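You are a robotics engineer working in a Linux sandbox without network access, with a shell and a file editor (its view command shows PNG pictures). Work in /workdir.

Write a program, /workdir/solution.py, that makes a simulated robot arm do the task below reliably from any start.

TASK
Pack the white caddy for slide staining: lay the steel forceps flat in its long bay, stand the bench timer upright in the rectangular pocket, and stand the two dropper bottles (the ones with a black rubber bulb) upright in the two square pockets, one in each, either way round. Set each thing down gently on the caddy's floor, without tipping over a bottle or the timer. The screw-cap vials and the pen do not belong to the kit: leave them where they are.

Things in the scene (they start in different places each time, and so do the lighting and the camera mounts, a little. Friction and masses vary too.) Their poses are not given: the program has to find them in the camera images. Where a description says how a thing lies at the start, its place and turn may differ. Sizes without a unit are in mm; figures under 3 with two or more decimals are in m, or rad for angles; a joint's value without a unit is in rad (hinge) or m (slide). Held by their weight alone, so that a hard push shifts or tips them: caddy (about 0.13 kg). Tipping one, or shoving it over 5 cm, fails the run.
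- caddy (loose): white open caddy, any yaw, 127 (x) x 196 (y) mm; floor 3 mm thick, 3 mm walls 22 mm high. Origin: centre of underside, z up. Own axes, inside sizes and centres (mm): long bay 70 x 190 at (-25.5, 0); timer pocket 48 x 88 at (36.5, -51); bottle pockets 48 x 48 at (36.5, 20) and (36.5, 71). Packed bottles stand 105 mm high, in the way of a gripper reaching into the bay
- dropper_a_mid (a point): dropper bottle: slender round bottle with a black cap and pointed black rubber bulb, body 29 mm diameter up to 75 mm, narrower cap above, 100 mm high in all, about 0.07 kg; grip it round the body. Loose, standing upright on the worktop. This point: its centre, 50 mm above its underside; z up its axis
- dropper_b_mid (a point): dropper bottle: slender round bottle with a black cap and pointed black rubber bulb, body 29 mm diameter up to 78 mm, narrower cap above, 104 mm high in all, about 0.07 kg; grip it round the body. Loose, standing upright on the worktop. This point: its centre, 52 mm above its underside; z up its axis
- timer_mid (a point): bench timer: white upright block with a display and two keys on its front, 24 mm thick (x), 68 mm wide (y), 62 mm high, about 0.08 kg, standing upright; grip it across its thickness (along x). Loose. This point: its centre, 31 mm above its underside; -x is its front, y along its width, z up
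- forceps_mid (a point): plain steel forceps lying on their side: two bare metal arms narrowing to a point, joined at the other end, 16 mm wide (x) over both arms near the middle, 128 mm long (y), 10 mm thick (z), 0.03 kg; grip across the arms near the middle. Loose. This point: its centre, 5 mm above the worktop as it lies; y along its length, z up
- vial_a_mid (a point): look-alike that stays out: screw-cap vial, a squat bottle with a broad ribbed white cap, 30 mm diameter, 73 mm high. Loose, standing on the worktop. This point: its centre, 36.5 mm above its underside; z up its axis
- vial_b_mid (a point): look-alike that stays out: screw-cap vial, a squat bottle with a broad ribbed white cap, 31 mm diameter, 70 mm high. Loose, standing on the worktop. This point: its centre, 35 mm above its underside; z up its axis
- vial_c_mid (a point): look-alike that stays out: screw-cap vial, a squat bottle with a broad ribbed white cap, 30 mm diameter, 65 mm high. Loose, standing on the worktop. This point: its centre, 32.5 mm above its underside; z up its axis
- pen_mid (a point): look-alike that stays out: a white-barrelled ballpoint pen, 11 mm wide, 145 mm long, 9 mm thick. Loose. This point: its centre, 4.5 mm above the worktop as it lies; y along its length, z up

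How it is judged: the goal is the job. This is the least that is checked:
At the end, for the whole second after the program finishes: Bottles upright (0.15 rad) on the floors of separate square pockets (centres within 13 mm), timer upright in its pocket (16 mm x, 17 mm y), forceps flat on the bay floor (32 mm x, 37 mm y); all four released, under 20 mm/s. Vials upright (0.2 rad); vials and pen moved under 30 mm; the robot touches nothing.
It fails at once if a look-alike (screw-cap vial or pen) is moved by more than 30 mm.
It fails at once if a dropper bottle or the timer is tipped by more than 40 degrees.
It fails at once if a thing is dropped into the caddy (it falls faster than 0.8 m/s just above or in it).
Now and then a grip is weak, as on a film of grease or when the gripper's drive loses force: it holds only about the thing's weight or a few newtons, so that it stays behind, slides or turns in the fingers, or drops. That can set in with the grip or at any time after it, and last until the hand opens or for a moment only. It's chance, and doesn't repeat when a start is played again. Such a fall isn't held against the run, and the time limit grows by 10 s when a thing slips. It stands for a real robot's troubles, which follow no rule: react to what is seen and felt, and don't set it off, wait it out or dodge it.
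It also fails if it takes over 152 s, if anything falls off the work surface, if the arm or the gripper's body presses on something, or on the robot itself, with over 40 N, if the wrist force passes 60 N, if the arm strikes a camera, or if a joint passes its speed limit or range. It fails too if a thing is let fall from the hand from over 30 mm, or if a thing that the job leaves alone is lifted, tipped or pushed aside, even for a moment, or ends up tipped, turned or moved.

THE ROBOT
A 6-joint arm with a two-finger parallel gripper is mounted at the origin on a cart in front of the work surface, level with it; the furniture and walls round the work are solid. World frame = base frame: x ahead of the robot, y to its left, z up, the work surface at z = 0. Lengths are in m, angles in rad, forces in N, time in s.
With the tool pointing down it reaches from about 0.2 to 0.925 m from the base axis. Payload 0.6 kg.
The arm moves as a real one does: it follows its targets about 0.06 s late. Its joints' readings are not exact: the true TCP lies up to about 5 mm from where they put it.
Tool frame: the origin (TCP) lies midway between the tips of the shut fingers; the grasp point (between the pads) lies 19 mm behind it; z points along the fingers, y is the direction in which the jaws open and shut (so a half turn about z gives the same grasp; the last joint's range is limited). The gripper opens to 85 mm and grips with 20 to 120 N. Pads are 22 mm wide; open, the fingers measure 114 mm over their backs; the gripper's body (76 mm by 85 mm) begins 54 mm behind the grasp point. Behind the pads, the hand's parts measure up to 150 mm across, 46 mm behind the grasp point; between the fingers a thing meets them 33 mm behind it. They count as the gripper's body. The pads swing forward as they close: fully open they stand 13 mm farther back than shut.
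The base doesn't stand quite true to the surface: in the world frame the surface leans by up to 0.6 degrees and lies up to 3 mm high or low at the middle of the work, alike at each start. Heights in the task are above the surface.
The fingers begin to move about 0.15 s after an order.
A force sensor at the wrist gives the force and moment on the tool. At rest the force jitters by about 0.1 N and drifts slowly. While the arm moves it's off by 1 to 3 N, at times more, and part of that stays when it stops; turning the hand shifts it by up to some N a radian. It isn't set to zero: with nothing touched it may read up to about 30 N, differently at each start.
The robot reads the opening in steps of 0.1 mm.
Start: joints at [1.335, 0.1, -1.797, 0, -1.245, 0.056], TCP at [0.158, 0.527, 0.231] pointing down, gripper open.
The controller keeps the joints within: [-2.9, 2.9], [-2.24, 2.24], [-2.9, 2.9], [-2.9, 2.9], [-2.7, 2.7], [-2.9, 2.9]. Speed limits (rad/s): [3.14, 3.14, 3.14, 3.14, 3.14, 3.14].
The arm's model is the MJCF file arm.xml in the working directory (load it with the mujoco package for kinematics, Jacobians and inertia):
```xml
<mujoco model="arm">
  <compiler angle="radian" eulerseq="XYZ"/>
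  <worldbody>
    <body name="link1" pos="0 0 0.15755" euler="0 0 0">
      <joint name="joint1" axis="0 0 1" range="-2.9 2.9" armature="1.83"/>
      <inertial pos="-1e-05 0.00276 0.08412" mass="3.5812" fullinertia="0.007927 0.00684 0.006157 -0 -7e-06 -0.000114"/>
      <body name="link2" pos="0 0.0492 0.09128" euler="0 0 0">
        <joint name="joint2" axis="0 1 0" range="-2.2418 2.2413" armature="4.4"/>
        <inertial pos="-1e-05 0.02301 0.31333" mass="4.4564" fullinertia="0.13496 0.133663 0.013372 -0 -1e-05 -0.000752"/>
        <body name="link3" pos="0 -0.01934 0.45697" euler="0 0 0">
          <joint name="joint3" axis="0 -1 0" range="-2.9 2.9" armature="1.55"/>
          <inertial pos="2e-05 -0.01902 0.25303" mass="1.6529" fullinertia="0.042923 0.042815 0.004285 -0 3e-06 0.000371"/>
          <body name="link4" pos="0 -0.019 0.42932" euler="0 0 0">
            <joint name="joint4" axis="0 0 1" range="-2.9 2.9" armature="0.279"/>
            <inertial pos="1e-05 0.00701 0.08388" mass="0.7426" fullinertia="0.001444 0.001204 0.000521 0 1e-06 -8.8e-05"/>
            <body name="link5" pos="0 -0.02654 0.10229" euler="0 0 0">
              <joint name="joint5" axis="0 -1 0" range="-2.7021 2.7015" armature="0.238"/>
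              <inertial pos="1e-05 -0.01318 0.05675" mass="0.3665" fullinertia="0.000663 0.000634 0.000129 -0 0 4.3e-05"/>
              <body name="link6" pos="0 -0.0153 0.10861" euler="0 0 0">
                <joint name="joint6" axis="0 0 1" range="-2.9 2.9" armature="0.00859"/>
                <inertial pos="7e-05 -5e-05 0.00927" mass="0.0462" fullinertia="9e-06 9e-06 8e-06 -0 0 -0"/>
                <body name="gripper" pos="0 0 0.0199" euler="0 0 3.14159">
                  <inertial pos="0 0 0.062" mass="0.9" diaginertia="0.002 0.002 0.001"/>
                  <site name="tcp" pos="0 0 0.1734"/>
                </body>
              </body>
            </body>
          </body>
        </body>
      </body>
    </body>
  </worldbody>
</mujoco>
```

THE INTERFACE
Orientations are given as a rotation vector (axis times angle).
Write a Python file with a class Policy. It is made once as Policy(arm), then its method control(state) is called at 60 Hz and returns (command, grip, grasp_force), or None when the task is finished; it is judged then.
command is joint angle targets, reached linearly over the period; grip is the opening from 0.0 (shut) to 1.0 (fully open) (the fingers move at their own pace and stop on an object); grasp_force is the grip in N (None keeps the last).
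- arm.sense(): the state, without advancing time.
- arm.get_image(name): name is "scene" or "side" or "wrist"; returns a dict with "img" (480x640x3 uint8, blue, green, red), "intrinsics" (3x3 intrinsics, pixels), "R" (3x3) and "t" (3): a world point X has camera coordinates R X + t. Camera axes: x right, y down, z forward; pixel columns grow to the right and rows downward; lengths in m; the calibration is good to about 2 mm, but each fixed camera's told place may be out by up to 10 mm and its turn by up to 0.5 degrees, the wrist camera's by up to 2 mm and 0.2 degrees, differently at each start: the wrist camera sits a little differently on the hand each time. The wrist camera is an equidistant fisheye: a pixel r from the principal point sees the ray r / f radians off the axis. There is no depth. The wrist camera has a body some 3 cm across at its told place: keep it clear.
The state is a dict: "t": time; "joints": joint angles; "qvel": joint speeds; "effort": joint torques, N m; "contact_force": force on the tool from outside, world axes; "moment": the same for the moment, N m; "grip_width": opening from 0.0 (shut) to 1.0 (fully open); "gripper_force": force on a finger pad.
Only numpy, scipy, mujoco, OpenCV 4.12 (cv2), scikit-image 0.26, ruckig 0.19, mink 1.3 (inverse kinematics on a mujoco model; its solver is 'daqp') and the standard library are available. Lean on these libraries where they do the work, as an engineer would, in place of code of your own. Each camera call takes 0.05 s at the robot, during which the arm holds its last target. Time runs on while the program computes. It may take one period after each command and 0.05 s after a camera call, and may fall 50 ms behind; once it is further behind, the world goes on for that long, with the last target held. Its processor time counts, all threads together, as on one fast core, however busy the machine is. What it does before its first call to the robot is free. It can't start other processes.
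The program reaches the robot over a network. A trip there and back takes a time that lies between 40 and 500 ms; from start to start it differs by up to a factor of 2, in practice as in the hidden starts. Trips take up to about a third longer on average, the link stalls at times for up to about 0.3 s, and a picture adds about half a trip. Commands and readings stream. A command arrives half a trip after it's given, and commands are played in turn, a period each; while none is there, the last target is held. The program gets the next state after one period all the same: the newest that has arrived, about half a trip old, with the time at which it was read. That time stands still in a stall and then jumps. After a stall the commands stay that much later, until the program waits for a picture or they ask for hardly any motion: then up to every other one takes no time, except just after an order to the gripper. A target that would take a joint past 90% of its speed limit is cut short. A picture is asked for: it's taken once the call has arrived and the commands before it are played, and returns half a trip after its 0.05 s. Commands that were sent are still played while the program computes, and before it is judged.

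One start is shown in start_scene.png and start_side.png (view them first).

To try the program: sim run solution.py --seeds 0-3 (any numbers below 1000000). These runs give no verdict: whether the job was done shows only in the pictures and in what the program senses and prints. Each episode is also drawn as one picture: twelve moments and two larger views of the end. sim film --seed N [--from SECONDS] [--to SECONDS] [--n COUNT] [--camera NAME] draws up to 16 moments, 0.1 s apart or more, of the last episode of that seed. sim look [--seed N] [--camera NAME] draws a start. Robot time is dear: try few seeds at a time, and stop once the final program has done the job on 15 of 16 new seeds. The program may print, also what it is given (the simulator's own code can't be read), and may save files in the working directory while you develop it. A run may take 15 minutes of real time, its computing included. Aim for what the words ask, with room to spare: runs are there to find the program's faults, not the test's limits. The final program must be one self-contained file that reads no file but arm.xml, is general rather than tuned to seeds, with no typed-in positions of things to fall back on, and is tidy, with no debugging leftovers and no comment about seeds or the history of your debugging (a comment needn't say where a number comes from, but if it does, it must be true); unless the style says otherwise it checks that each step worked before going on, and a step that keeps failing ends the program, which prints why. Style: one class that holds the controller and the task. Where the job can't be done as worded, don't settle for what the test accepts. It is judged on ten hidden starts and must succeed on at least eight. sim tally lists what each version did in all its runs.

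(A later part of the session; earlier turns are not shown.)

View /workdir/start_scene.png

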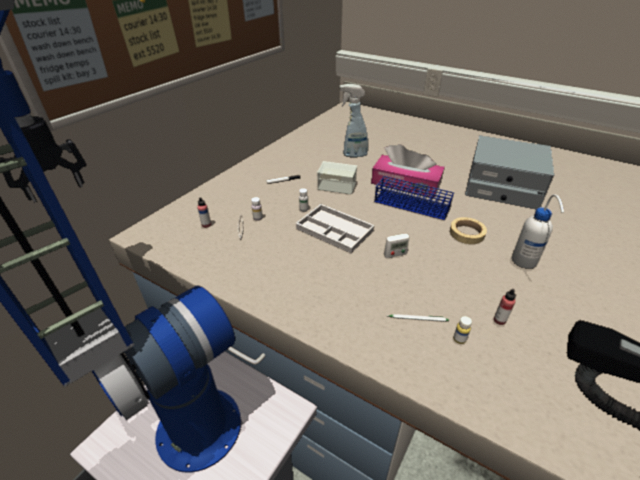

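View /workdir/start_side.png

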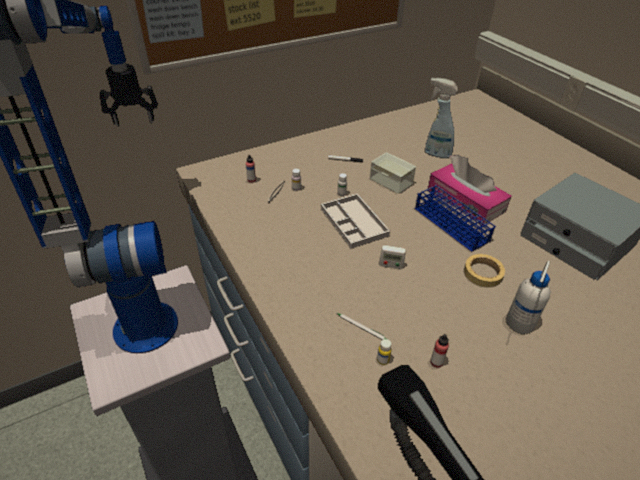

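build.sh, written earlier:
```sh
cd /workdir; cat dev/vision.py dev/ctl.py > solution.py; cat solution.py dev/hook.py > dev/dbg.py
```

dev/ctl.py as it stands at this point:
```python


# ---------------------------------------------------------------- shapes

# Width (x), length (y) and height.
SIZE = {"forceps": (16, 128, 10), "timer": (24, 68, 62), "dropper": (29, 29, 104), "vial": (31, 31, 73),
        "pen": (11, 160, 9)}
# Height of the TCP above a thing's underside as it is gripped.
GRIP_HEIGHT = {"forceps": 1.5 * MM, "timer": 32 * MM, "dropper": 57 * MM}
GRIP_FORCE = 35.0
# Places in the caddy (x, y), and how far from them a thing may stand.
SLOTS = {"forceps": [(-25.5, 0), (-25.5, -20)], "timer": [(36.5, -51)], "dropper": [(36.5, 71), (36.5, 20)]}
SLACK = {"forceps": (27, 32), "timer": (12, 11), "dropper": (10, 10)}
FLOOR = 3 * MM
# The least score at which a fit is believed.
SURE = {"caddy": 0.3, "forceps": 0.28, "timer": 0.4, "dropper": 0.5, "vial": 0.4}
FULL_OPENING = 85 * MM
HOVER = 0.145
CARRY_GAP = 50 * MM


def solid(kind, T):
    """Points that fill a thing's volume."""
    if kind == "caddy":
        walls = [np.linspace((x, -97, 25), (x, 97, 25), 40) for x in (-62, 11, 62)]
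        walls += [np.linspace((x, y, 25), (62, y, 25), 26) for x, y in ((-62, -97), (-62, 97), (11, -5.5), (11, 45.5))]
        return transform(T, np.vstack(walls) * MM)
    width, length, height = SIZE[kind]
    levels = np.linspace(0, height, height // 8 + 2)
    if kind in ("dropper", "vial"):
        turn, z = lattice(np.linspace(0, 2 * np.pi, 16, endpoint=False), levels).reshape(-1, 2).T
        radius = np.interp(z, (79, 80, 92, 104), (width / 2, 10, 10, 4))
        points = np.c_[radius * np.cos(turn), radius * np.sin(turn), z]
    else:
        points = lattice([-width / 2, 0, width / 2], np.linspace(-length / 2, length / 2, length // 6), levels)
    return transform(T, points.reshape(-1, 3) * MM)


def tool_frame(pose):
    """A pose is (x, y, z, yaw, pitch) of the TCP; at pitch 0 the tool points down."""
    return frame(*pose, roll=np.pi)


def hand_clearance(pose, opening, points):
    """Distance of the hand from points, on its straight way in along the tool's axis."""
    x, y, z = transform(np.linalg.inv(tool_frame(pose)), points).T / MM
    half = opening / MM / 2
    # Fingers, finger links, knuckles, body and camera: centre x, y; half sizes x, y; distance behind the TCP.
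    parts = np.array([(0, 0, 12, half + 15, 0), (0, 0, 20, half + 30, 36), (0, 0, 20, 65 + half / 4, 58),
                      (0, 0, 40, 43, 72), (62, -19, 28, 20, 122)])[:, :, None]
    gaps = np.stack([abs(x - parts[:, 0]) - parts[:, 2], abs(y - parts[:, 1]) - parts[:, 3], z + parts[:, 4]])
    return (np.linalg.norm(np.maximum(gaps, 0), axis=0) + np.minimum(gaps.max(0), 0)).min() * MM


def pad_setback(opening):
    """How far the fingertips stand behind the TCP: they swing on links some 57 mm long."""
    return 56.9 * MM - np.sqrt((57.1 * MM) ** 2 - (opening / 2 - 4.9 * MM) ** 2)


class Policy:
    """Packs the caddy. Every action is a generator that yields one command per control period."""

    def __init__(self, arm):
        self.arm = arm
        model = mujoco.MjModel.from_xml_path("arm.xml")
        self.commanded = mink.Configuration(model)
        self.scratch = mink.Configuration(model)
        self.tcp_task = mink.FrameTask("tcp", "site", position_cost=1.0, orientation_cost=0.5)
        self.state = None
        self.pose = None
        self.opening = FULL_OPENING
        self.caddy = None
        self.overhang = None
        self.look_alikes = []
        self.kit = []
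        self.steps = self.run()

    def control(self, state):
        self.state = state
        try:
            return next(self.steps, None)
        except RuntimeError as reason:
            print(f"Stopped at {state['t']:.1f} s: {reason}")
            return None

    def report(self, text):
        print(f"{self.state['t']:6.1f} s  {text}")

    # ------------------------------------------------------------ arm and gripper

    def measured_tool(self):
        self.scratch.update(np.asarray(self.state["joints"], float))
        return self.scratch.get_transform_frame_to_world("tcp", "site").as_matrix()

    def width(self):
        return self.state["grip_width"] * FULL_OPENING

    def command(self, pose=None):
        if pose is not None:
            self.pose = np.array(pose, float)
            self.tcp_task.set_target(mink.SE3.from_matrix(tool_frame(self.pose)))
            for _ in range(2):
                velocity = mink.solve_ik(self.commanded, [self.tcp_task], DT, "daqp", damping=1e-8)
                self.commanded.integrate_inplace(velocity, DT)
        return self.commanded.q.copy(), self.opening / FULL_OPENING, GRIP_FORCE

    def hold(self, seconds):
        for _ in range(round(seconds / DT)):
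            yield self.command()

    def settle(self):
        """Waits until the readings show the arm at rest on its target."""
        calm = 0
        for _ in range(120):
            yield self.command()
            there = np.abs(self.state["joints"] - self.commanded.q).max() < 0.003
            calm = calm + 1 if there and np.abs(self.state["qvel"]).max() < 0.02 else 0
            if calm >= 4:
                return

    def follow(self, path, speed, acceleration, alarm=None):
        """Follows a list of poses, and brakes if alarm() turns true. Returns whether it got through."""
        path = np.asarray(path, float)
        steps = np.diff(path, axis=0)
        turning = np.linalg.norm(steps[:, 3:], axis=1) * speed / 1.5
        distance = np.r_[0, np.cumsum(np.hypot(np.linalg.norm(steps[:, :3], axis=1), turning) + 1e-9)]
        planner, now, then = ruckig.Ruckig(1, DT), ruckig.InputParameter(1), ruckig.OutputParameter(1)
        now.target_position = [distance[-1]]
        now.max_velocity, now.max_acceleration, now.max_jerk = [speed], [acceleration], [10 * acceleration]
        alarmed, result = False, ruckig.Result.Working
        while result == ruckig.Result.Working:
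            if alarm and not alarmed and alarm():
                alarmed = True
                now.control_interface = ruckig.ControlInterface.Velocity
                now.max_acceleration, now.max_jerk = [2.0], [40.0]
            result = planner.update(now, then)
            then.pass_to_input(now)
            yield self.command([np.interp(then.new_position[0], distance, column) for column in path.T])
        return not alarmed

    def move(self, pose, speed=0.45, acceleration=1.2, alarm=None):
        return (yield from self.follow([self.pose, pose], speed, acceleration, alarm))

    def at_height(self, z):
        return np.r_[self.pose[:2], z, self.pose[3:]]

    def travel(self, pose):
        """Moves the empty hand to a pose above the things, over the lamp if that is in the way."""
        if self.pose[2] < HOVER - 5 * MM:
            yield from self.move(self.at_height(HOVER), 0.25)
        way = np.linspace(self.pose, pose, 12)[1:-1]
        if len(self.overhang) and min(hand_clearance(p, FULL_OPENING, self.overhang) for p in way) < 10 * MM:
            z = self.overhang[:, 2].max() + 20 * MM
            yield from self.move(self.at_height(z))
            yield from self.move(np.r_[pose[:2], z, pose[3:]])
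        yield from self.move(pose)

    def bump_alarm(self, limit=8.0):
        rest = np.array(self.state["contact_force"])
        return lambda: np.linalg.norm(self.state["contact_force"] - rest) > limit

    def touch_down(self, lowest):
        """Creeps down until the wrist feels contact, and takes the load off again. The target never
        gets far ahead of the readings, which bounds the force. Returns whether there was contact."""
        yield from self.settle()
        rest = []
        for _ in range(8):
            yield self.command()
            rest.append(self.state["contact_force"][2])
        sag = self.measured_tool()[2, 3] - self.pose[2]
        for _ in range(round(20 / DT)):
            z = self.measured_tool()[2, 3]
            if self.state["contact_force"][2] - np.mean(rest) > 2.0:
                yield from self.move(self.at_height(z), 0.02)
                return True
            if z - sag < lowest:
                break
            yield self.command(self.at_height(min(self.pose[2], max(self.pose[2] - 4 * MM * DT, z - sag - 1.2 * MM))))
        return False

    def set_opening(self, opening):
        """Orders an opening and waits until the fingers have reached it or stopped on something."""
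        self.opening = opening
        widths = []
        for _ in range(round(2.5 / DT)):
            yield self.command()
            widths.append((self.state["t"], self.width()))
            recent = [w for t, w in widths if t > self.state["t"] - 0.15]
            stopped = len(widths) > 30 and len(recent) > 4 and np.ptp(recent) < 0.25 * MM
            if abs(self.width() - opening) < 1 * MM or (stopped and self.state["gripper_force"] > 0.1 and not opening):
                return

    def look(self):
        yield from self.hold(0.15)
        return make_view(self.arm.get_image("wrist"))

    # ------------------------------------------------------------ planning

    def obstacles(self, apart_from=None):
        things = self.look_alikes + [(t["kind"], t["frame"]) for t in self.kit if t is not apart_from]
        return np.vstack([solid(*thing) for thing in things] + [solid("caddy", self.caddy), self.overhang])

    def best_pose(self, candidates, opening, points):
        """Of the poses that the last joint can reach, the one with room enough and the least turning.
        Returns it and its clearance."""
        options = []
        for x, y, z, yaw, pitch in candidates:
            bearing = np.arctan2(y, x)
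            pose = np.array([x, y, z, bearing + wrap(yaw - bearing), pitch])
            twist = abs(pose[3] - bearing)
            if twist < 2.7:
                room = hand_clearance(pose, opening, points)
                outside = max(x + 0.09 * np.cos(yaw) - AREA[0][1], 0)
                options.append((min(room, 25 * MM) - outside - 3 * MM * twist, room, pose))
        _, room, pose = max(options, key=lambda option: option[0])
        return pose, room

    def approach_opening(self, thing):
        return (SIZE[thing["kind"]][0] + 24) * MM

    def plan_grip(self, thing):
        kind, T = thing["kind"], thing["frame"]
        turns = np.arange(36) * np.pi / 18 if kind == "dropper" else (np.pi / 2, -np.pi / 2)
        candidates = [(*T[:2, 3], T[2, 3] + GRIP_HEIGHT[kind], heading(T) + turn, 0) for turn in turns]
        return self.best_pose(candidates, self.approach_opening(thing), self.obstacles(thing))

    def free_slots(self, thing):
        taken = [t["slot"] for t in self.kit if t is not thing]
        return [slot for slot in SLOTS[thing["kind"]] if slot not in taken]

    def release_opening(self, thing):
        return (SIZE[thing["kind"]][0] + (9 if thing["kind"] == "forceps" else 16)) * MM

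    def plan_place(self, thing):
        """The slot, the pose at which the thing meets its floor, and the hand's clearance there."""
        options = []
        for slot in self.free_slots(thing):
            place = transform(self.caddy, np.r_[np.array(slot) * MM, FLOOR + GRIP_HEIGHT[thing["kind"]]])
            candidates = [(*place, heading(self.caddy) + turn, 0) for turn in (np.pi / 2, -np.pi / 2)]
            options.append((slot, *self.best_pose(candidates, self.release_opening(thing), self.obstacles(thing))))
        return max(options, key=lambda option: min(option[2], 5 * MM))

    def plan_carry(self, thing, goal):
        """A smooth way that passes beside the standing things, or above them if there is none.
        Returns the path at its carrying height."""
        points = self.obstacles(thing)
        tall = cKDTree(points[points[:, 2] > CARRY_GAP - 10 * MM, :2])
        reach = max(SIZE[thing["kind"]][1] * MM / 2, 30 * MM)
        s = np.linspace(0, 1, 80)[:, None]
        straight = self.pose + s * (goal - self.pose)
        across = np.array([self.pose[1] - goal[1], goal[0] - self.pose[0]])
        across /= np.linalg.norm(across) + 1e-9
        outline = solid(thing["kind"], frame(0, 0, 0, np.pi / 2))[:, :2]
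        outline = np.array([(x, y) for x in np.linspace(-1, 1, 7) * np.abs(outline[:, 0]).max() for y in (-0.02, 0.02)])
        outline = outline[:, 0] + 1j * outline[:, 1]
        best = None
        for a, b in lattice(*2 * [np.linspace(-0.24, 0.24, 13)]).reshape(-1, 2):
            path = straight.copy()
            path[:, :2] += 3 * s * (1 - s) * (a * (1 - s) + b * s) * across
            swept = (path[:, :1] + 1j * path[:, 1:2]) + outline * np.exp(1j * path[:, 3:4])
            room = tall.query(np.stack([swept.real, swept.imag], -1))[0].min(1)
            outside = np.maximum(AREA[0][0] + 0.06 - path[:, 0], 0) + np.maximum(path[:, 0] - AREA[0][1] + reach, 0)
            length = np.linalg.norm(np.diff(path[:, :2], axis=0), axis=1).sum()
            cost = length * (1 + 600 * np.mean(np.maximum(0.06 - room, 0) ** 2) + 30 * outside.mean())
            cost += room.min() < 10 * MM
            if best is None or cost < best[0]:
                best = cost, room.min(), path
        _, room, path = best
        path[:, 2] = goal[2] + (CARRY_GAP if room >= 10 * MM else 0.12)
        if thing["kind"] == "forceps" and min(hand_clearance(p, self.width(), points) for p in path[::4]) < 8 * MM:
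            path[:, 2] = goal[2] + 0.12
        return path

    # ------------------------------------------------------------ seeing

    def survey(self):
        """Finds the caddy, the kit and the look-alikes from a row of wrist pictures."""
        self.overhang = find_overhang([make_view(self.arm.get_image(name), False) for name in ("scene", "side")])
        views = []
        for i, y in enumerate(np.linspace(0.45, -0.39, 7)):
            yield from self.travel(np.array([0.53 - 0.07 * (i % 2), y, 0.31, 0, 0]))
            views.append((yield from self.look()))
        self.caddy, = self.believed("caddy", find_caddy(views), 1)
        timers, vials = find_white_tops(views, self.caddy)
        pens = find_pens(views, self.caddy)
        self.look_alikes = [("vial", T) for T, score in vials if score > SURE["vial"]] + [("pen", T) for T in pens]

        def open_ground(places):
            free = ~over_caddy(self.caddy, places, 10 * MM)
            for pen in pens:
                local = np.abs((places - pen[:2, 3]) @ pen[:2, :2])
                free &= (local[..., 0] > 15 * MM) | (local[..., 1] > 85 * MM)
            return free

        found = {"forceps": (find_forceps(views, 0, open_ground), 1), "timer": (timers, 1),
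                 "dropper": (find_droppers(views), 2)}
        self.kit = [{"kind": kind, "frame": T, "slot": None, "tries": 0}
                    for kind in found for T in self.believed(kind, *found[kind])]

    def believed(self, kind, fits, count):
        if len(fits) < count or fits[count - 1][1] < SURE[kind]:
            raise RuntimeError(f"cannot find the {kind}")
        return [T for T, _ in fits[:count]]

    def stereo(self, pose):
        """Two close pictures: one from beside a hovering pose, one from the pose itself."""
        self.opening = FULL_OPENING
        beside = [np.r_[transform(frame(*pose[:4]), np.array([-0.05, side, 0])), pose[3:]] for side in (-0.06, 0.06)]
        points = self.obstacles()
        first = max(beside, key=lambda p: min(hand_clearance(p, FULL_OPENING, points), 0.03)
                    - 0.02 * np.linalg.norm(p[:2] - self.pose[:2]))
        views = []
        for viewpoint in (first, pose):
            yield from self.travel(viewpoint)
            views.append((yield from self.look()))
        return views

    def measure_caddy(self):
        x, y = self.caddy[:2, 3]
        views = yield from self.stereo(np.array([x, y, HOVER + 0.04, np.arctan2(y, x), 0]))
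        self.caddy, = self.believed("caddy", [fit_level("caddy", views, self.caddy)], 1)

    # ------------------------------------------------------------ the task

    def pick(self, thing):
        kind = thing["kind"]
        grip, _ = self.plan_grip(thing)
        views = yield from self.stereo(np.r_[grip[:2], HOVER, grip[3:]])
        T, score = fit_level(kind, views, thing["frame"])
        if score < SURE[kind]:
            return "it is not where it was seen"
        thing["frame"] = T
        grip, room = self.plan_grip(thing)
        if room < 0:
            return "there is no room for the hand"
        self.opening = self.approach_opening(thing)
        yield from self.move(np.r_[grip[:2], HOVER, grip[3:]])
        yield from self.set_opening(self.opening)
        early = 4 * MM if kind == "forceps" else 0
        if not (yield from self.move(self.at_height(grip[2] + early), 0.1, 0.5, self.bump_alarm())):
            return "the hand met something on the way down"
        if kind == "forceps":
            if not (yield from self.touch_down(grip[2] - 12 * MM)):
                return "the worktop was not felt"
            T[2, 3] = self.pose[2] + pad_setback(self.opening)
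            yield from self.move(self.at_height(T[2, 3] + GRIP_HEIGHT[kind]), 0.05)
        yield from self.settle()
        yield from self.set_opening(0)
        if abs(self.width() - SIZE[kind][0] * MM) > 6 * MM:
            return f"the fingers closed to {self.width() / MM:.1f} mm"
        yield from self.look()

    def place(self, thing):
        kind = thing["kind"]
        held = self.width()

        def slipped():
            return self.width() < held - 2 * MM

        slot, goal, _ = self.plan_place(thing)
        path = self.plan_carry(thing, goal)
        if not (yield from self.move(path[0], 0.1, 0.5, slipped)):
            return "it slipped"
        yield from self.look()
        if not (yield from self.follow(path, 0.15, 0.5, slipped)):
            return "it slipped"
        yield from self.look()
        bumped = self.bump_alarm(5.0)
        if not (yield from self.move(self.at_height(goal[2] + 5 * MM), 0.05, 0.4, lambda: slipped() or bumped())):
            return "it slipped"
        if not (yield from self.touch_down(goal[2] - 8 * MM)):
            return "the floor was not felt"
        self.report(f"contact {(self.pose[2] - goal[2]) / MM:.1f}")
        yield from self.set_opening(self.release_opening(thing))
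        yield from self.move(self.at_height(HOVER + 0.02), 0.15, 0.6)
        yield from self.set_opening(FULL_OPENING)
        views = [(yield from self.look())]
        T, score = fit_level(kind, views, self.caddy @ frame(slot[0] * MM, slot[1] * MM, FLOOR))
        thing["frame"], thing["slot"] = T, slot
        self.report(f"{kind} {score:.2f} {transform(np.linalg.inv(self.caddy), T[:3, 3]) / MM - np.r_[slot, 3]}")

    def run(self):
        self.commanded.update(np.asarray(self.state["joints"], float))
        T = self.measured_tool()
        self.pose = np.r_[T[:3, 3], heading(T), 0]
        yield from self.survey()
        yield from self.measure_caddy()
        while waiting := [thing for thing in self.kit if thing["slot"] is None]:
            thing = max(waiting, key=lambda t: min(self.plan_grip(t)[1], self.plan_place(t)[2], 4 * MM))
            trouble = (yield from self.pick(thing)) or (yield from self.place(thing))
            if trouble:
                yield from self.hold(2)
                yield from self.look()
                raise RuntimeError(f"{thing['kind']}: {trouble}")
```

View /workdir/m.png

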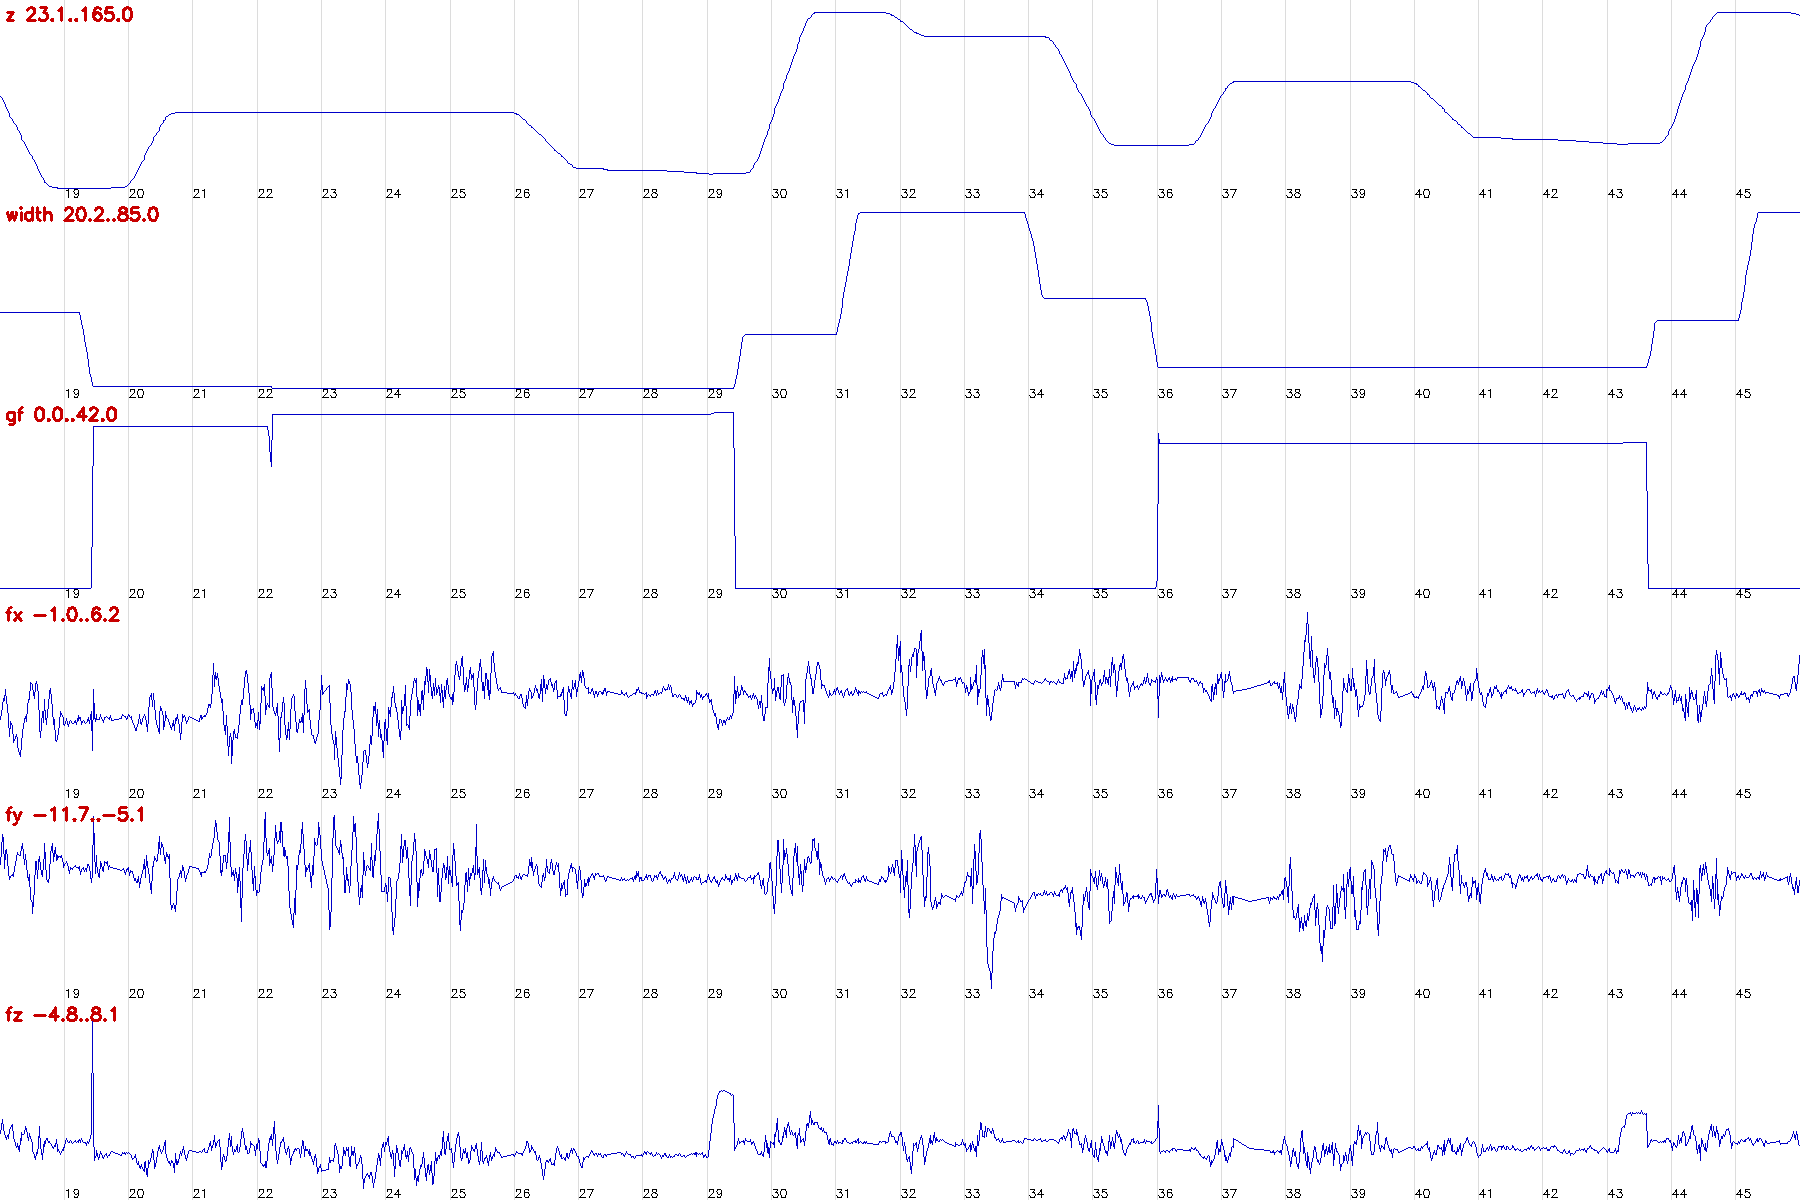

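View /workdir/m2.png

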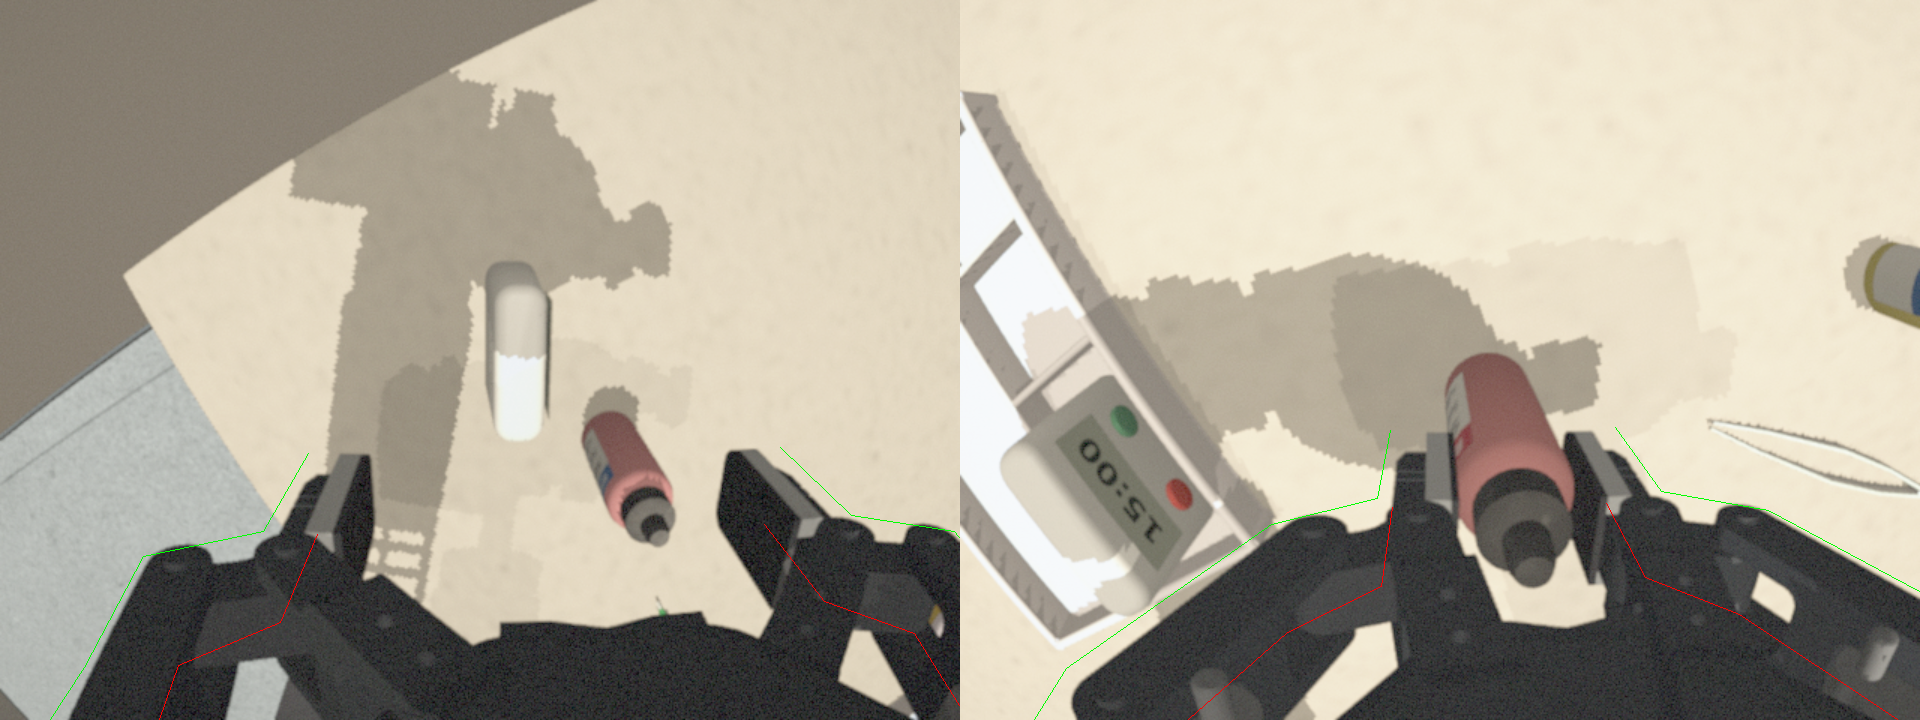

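```bash
cd /workdir; cat > dev/ed.py <<'E'
class Ed:
    def __init__(s,p): s.p=p; s.s=open(p).read()
    def rep(s,a,b):
        assert s.s.count(a)==1,(s.s.count(a),a); s.s=s.s.replace(a,b)
    def between(s,a,b,new):
        assert s.s.count(a)==1,(s.s.count(a),a); i=s.s.index(a); j=s.s.index(b,i) if b else len(s.s); s.s=s.s[:i]+new+s.s[j:]
    def save(s): open(s.p,'w').write(s.s)
E
cd dev; python - <<'E'
from ed import Ed
e=Ed('ctl.py')
e.between('def hand_clearance','def pad_setback','''def hand_clearance(pose, opening, points):
    """Distance of the hand from points, on its straight way in along the tool's axis."""
    local = transform(np.linalg.inv(tool_frame(pose)), points) / MM
    x, y, z = np.r_[local[np.abs(local[:, :2]).max(1) < 130], [(130, 0, 0)]].T
    half = opening / MM / 2
    # Boxes that are open to the back: centre x, y; half sizes x, y; distance of the front behind the TCP.
    fingers = [(0, 0, 12, half + 15, 0), (0, 0, 20, half + 15, 36), (0, 0, 14, half + 25, 38)]
    links = [(0, 0, 14, half + 33 + k * (33 - half) / 5, 44 + 8 * k) for k in range(6)]
    body_and_camera = [(0, 0, 38, 43, 72), (0, 0, 14, 70, 85), (62, -19, 28, 20, 122)]
    boxes = np.array(fingers + links + body_and_camera)[:, :, None]
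    gaps = np.stack([abs(x - boxes[:, 0]) - boxes[:, 2], abs(y - boxes[:, 1]) - boxes[:, 3], z + boxes[:, 4]])
    return (np.linalg.norm(np.maximum(gaps, 0), axis=0) + np.minimum(gaps.max(0), 0)).min() * MM


''')
e.between('        radius = np.interp(z, (79','        points = np.c_[radius','''        profile = {"dropper": ((78, 79, 92, 104), (14.5, 10, 10, 4)), "vial": ((58, 66), (15.5, 12))}
        radius = np.interp(z, *profile[kind])
''')
e.rep('"forceps": [(-25.5, 0), (-25.5, -20)]','"forceps": [(-25.5, 0), (-27, -21), (-27, 21)]')
e.between('    def obstacles','    def plan_carry','''    def obstacles(self, apart_from=()):
        things = self.look_alikes + [(t["kind"], t["frame"]) for t in self.kit if t["name"] not in apart_from]
        return np.vstack([solid(*thing) for thing in things] + [solid("caddy", self.caddy), self.overhang])

    def best_pose(self, candidates, opening, points):
        """Chooses among (pose, drawback) for room round the hand and little turning of the last joint.
        Returns the pose and its clearance."""
        options = []
        for (x, y, z, yaw, pitch), drawback in candidates:
            bearing = np.arctan2(y, x)
            twist = wrap(yaw - bearing)
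            if abs(twist) < 2.7:
                pose = np.array([x, y, z, bearing + twist, pitch])
                room = hand_clearance(pose, opening, points)
                outside = max(x + 0.09 * np.cos(yaw) - AREA[0][1], 0)
                merit = min(room, 8 * MM) + 0.1 * min(room, 40 * MM) - 0.1 * outside - 0.8 * MM * abs(twist)
                options.append((merit - drawback, pose, room))
        return max(options, key=lambda option: option[0])[1:]

    def plan_grip(self, thing, apart_from=()):
        """The pose in which to grip a thing, and the hand's clearance there."""
        kind, T = thing["kind"], thing["frame"]
        turns = np.arange(36) * np.pi / 18 if kind == "dropper" else (np.pi / 2, -np.pi / 2)
        shifts = np.array({"forceps": np.linspace(-28, 28, 15), "timer": np.linspace(-12, 12, 7)}.get(kind, [0])) * MM
        candidates = [((*transform(T, np.array([0, shift, GRIP_HEIGHT[kind]])), heading(T) + turn, 0), 0.25 * abs(shift))
                      for turn in turns for shift in shifts]
        return self.best_pose(candidates, APPROACH_OPENING[kind], self.obstacles([thing["name"], *apart_from]))

    def plan_place(self, thing, in_hand):
        """For a thing whose frame in the tool's is in_hand: a free slot, the pose at which the thing
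        meets its floor, and the hand's clearance there."""
        kind = thing["kind"]
        taken = [t["slot"] for t in self.kit if t is not thing]
        points = self.obstacles([thing["name"]])
        options = []
        for slot in (slot for slot in SLOTS[kind] if slot not in taken):
            place = transform(self.caddy, np.r_[np.array(slot) * MM, FLOOR])
            candidates = []
            for yaw in heading(self.caddy) + np.array([np.pi / 2, -np.pi / 2]):
                offset = transform(tool_frame((0, 0, 0, yaw, 0)), in_hand[:3, 3])
                candidates.append(((*(place - offset), yaw, 0), 0))
            options.append((slot, *self.best_pose(candidates, RELEASE_OPENING[kind], points)))
        return max(options, key=lambda option: min(option[2], 6 * MM))

    def next_thing(self, waiting):
        """The forceps come first, while the bay is open to the hand; but a thing waits for another
        thing of the kit that stands in the way of gripping it."""
        thing, others = waiting[0], waiting[1:]
        room = self.plan_grip(thing)[1]
        if others and room < 5 * MM:
            gain, blocker = max(((self.plan_grip(thing, [other["name"]])[1] - room, other) for other in others),
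                                key=lambda option: option[0])
            if gain > 1 * MM and self.plan_grip(blocker)[1] > room:
                return blocker
        return thing

''')
e.rep('GRIP_FORCE = 35.0\n','''GRIP_FORCE = 35.0
APPROACH_OPENING = {"forceps": 34 * MM, "timer": 44 * MM, "dropper": 52 * MM}
RELEASE_OPENING = {"forceps": 24 * MM, "timer": 38 * MM, "dropper": 44 * MM}
''')
e.rep('points = self.obstacles(thing)\n        tall','points = self.obstacles([thing["name"]])\n        tall')
e.between('        self.kit = [{"kind"','    def believed','''        self.kit = [{"name": f"{kind} {i + 1}" if kind == "dropper" else kind, "kind": kind, "frame": T, "slot": None}
                    for kind in found for i, T in enumerate(self.believed(kind, *found[kind]))]

''')
e.rep('self.approach_opening(thing)','APPROACH_OPENING[kind]')
e.rep('self.release_opening(thing)','RELEASE_OPENING[kind]')
e.rep('self.plan_place(thing)','self.plan_place(thing, np.linalg.inv(tool_frame(self.pose)) @ thing["frame"])')
e.rep('max(waiting, key=lambda t: min(self.plan_grip(t)[1], self.plan_place(t)[2], 4 * MM))','self.next_thing(waiting)')
e.rep('''                yield from self.hold(2)
''','''                yield from self.look()
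                yield from self.hold(2)
''')
e.save()
E
cd ..; sh dev/build.sh; for s in 5 6 7 8; do sim run dev/dbg.py --seeds $s; done
```

```text
seed 5: ran (85.23 s, 0.92 s of it while the program computed)
  peaks (forces smoothed over 0.04 s; joint_speed as a share of its limit): {'wrist_N': 4.67, 'joint_speed': 0.46}
  printed:
       9.3 s  survey caddy[640.    9.8  -0.4] vial[ 567.9 -331.    -4. ] vial[ 435.7 -410.     5.7] vial[604.7 192.6  -2.8] pen[429.8 242.    0. ] forceps[ 500.6 -292.1    1.7] timer[425.9 505.5  -7.1] dropper[ 580.2 -164.3    1.1] dropper[444.8 431.7  -5.7]
       scores [('cadd', 0.44), ('cadd', 0.67), ('time', 0.74), ('vial', 0.87), ('vial', 0.9), ('vial', 0.81), ('forc', 0.52), ('forc', 0.14), ('forc', 0.03), ('drop', 0.86), ('drop', 0.91), ('drop', 0.23), ('drop', 0.17)]
          fit caddy 0.81 at [640.7  10.9  -1.1] moved [ 0.8  1.  -0.7] -0.1
      12.7 s  pick forceps room 6
          fit forceps 0.75 at [ 502.7 -290.1    1.6] moved [ 2.1  2.  -0.1] 0.5
      21.6 s  width 13.8 force 36.7 z 4.4
      29.7 s  contact 0.8
          fit forceps 0.40 at [632.7  37.1  -8.7] moved [ -2.6   1.4 -10.6] -2.3
      32.3 s  forceps 0.40 [ -1.9  -2.3 -10.6]
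      32.3 s  pick timer room 13
          fit timer 0.70 at [425.8 505.1  -9.2] moved [-0.  -0.4 -2.1] 0.1
      38.3 s  width 20.8 force 37.5 z 22.8
      49.3 s  contact -4.9
          fit timer 0.87 at [597.4 -37.   -5.3] moved [-1.1 -1.4 -7.2] 0.5
      51.6 s  timer 0.87 [ 1.1 -1.4 -7.2]
      51.6 s  pick dropper room 65
          fit dropper 0.93 at [ 579.7 -163.2    0.9] moved [-0.4  1.1 -0.2] 0.0
      56.5 s  width 27.9 force 34.5 z 57.9
      64.4 s  contact 0.2
          fit dropper 0.96 at [718.3 -10.2   0.8] moved [ 0.5 -0.4 -1. ] 0.0
      66.5 s  dropper 0.96 [ 0.4  0.4 -1. ]
      66.5 s  pick dropper room 86
          fit dropper 0.93 at [444.9 432.   -5.2] moved [0.1 0.3 0.5] 0.0
      72.1 s  width 27.9 force 34.5 z 51.8
      81.6 s  contact -2.2
          fit dropper 0.91 at [667.3 -21.   -3.3] moved [-0.7 -0.4 -5.2] 0.0
      83.7 s  dropper 0.91 [ 0.2 -0.8 -5.2]
    saved 1
seed 5 drawn, picture: /workdir/pics/film_9_5.png
1 run
seed 6: ran (82.3 s, 1.46 s of it while the program computed)
  peaks (forces smoothed over 0.04 s; joint_speed as a share of its limit): {'wrist_N': 7.59, 'joint_speed': 0.34}
  printed:
       9.0 s  survey caddy[610.2   4.2   2.1] vial[ 463.7 -402.1   -0. ] vial[425.3 412.3   1.4] vial[626.2 216.4  -1. ] pen[406.3 281.1   0. ] forceps[ 424.5 -148.9    4.9] timer[489.3 401.5  -3.8] dropper[ 587.9 -237.9    4.1] dropper[ 526.4 -438.9    3.7]
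       scores [('cadd', 0.44), ('cadd', 0.65), ('time', 0.82), ('vial', 0.83), ('vial', 0.87), ('vial', 0.82), ('forc', 0.58), ('forc', 0.13), ('forc', 0.21), ('drop', 0.92), ('drop', 0.94), ('drop', 0.23), ('drop', 0.15)]
          fit caddy 0.76 at [610.6   4.9   1.3] moved [ 0.4  0.7 -0.8] -0.2
      12.9 s  pick forceps room 116
          fit forceps 0.83 at [ 424.7 -149.3    1.4] moved [ 0.2 -0.4 -3.5] 0.1
      21.3 s  width 13.8 force 36.7 z 3.7
      29.1 s  contact -1.0
          fit forceps 0.35 at [590.5  23.3  -6.4] moved [ -2.3   0.2 -10.7] -1.8
      31.7 s  forceps 0.35 [ -1.7  -1.5 -10.7]
      31.7 s  pick timer room 11
          fit timer 0.75 at [489.2 400.3  -6.1] moved [-0.1 -1.3 -2.3] -0.1
      37.3 s  width 20.5 force 38.8 z 25.9
      46.7 s  contact -4.9
          fit timer 0.44 at [607.6 -50.7  20.1] moved [ 8.2  6.2 15.8] 1.3
      49.2 s  timer 0.44 [ 1.3 10.2 15.8]
      49.2 s  pick dropper room 95
          fit dropper 0.96 at [ 588.2 -236.7    3.4] moved [ 0.3  1.2 -0.7] 0.0
      54.5 s  width 27.9 force 34.5 z 60.4
      61.4 s  contact 3.2
          fit dropper 0.96 at [687.9  27.6   3.1] moved [ 1.  -0.6 -1.2] 0.0
      63.4 s  dropper 0.96 [ 1.1  0.3 -1.2]
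      63.4 s  pick dropper room 44
          fit dropper 0.93 at [ 527.2 -437.7    2.5] moved [ 0.8  1.3 -1.2] 0.0
      69.0 s  width 27.9 force 34.5 z 59.5
      78.8 s  contact -2.8
          fit dropper 0.94 at [651.1  -7.5   0.2] moved [ 0.8 -0.2 -4.1] 0.0
      80.8 s  dropper 0.94 [ 0.7  0.4 -4.1]
    saved 2
seed 6 drawn, picture: /workdir/pics/film_10_6.png
1 run
seed 7: ran (67.93 s, 1.5 s of it while the program computed)
  peaks (forces smoothed over 0.04 s; joint_speed as a share of its limit): {'wrist_N': 9.21, 'joint_speed': 0.44}
  printed:
       9.0 s  survey caddy[668.9  65.8  -0.4] vial[663.1 252.5  -2.9] vial[547.  373.6  -0.8] vial[ 545.  -334.5   -4.9] pen[ 336.9 -282.9    0. ] forceps[400.1 148.9  -3. ] timer[ 377.8 -352.1    2.4] dropper[ 632.5 -135.5   -1.2] dropper[451.1 282.9  -0.5]
       scores [('cadd', 0.53), ('cadd', 0.76), ('time', 0.84), ('vial', 0.77), ('vial', 0.89), ('vial', 0.89), ('vial', 0.28), ('forc', 0.59), ('forc', 0.07), ('forc', 0.17), ('drop', 0.9), ('drop', 0.94), ('drop', 0.22), ('drop', 0.08)]
          fit caddy 0.81 at [670.5  66.7  -1. ] moved [ 1.6  0.9 -0.6] 0.5
      13.3 s  pick forceps room 59
          fit forceps 0.75 at [402.9 148.8  -2.4] moved [ 2.8 -0.2  0.5] 0.9
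      21.1 s  width 13.6 force 36.7 z 1.5
      28.7 s  contact 0.3
          fit forceps 0.39 at [673.5  94.7  -8.1] moved [ -1.1   2.9 -10.1] -0.2
      31.3 s  forceps 0.39 [ -2.7  -1.6 -10.1]
      31.3 s  pick timer room 39
          fit timer 0.43 at [ 378.8 -354.2   -1.3] moved [ 1.  -2.1 -3.7] 1.1
      37.3 s  width 20.6 force 37.4 z 30.7
      47.3 s  contact -3.9
          fit timer 0.47 at [613.   34.5  -1.1] moved [-1.2 -4.5 -3.1] -1.0
      49.6 s  timer 0.47 [ 4.7 -0.4 -3.1]
      49.6 s  pick dropper room 116
          fit dropper 0.88 at [ 632.6 -134.2   -1.4] moved [ 0.1  1.3 -0.2] 0.0
      54.2 s  width 28.5 force 9.1 z 55.6
    Stopped at 66.4 s: dropper: the floor was not felt
    saved 3
seed 7 drawn, picture: /workdir/pics/film_11_7.png
1 run
seed 8: ran (81.18 s, 1.8 s of it while the program computed)
  peaks (forces smoothed over 0.04 s; joint_speed as a share of its limit): {'wrist_N': 5.5, 'joint_speed': 0.33}
  printed:
       9.1 s  survey caddy[496.6 -69.4   2.3] vial[ 667.6 -240.9    4. ] vial[644.2 200.6  -7.4] vial[586.3 337.1  -3. ] pen[427.5 219.8   0. ] forceps[ 430.  -271.7    5. ] timer[ 363.2 -361.5    1.7] dropper[ 534.6 -397.1    2.9] dropper[430.9 394.6  -1.3]
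       scores [('cadd', 0.61), ('cadd', 0.4), ('time', 0.8), ('vial', 0.83), ('vial', 0.85), ('vial', 0.9), ('forc', 0.63), ('forc', 0.06), ('forc', 0.07), ('drop', 0.86), ('drop', 0.88), ('drop', 0.23), ('drop', 0.1)]
          fit caddy 0.76 at [497.4 -68.8   0.3] moved [ 0.7  0.5 -2. ] -0.3
      13.1 s  pick forceps room 21
          fit forceps 0.81 at [ 430.8 -270.     1.6] moved [ 0.9  1.7 -3.4] 0.6
      21.8 s  width 13.6 force 36.5 z 4.6
      28.5 s  contact 0.9
          fit forceps 0.29 at [502.5 -90.9  -5.4] moved [-0.6  2.8 -8.7] 1.5
      31.0 s  forceps 0.29 [ 2.9 -0.  -8.7]
      31.0 s  pick timer room 116
          fit timer 0.57 at [ 365.7 -360.    -0.7] moved [ 2.6  1.5 -2.4] 1.8
      37.0 s  width 20.5 force 37.9 z 31.3
      46.2 s  contact -4.0
          fit timer 0.49 at [541.3 -21.7  18.9] moved [ 2.5  0.1 15.5] 0.3
      48.7 s  timer 0.49 [-0.5 -2.5 15.5]
      48.7 s  pick dropper room 116
          fit dropper 0.90 at [ 536.2 -395.2    1.1] moved [ 1.6  1.9 -1.8] 0.0
      54.1 s  width 27.9 force 34.8 z 58.1
      62.4 s  contact -1.1
          fit dropper 0.94 at [419.4 -49.9  -1.4] moved [-0.6 -0.5 -4.7] 0.0
      64.5 s  dropper 0.94 [-0.4  0.6 -4.7]
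      64.5 s  pick dropper room 75
          fit dropper 0.95 at [430.3 393.9  -1.2] moved [-0.6 -0.7  0.1] 0.0
      69.7 s  width 27.9 force 34.5 z 55.8
      77.6 s  contact 0.9
          fit dropper 0.95 at [469.  -37.6   2.5] moved [-0.6  0.2 -0.8] 0.0
      79.7 s  dropper 0.95 [ 0.3  0.5 -0.8]
    saved 4
seed 8 drawn, picture: /workdir/pics/film_12_8.png
1 run
```

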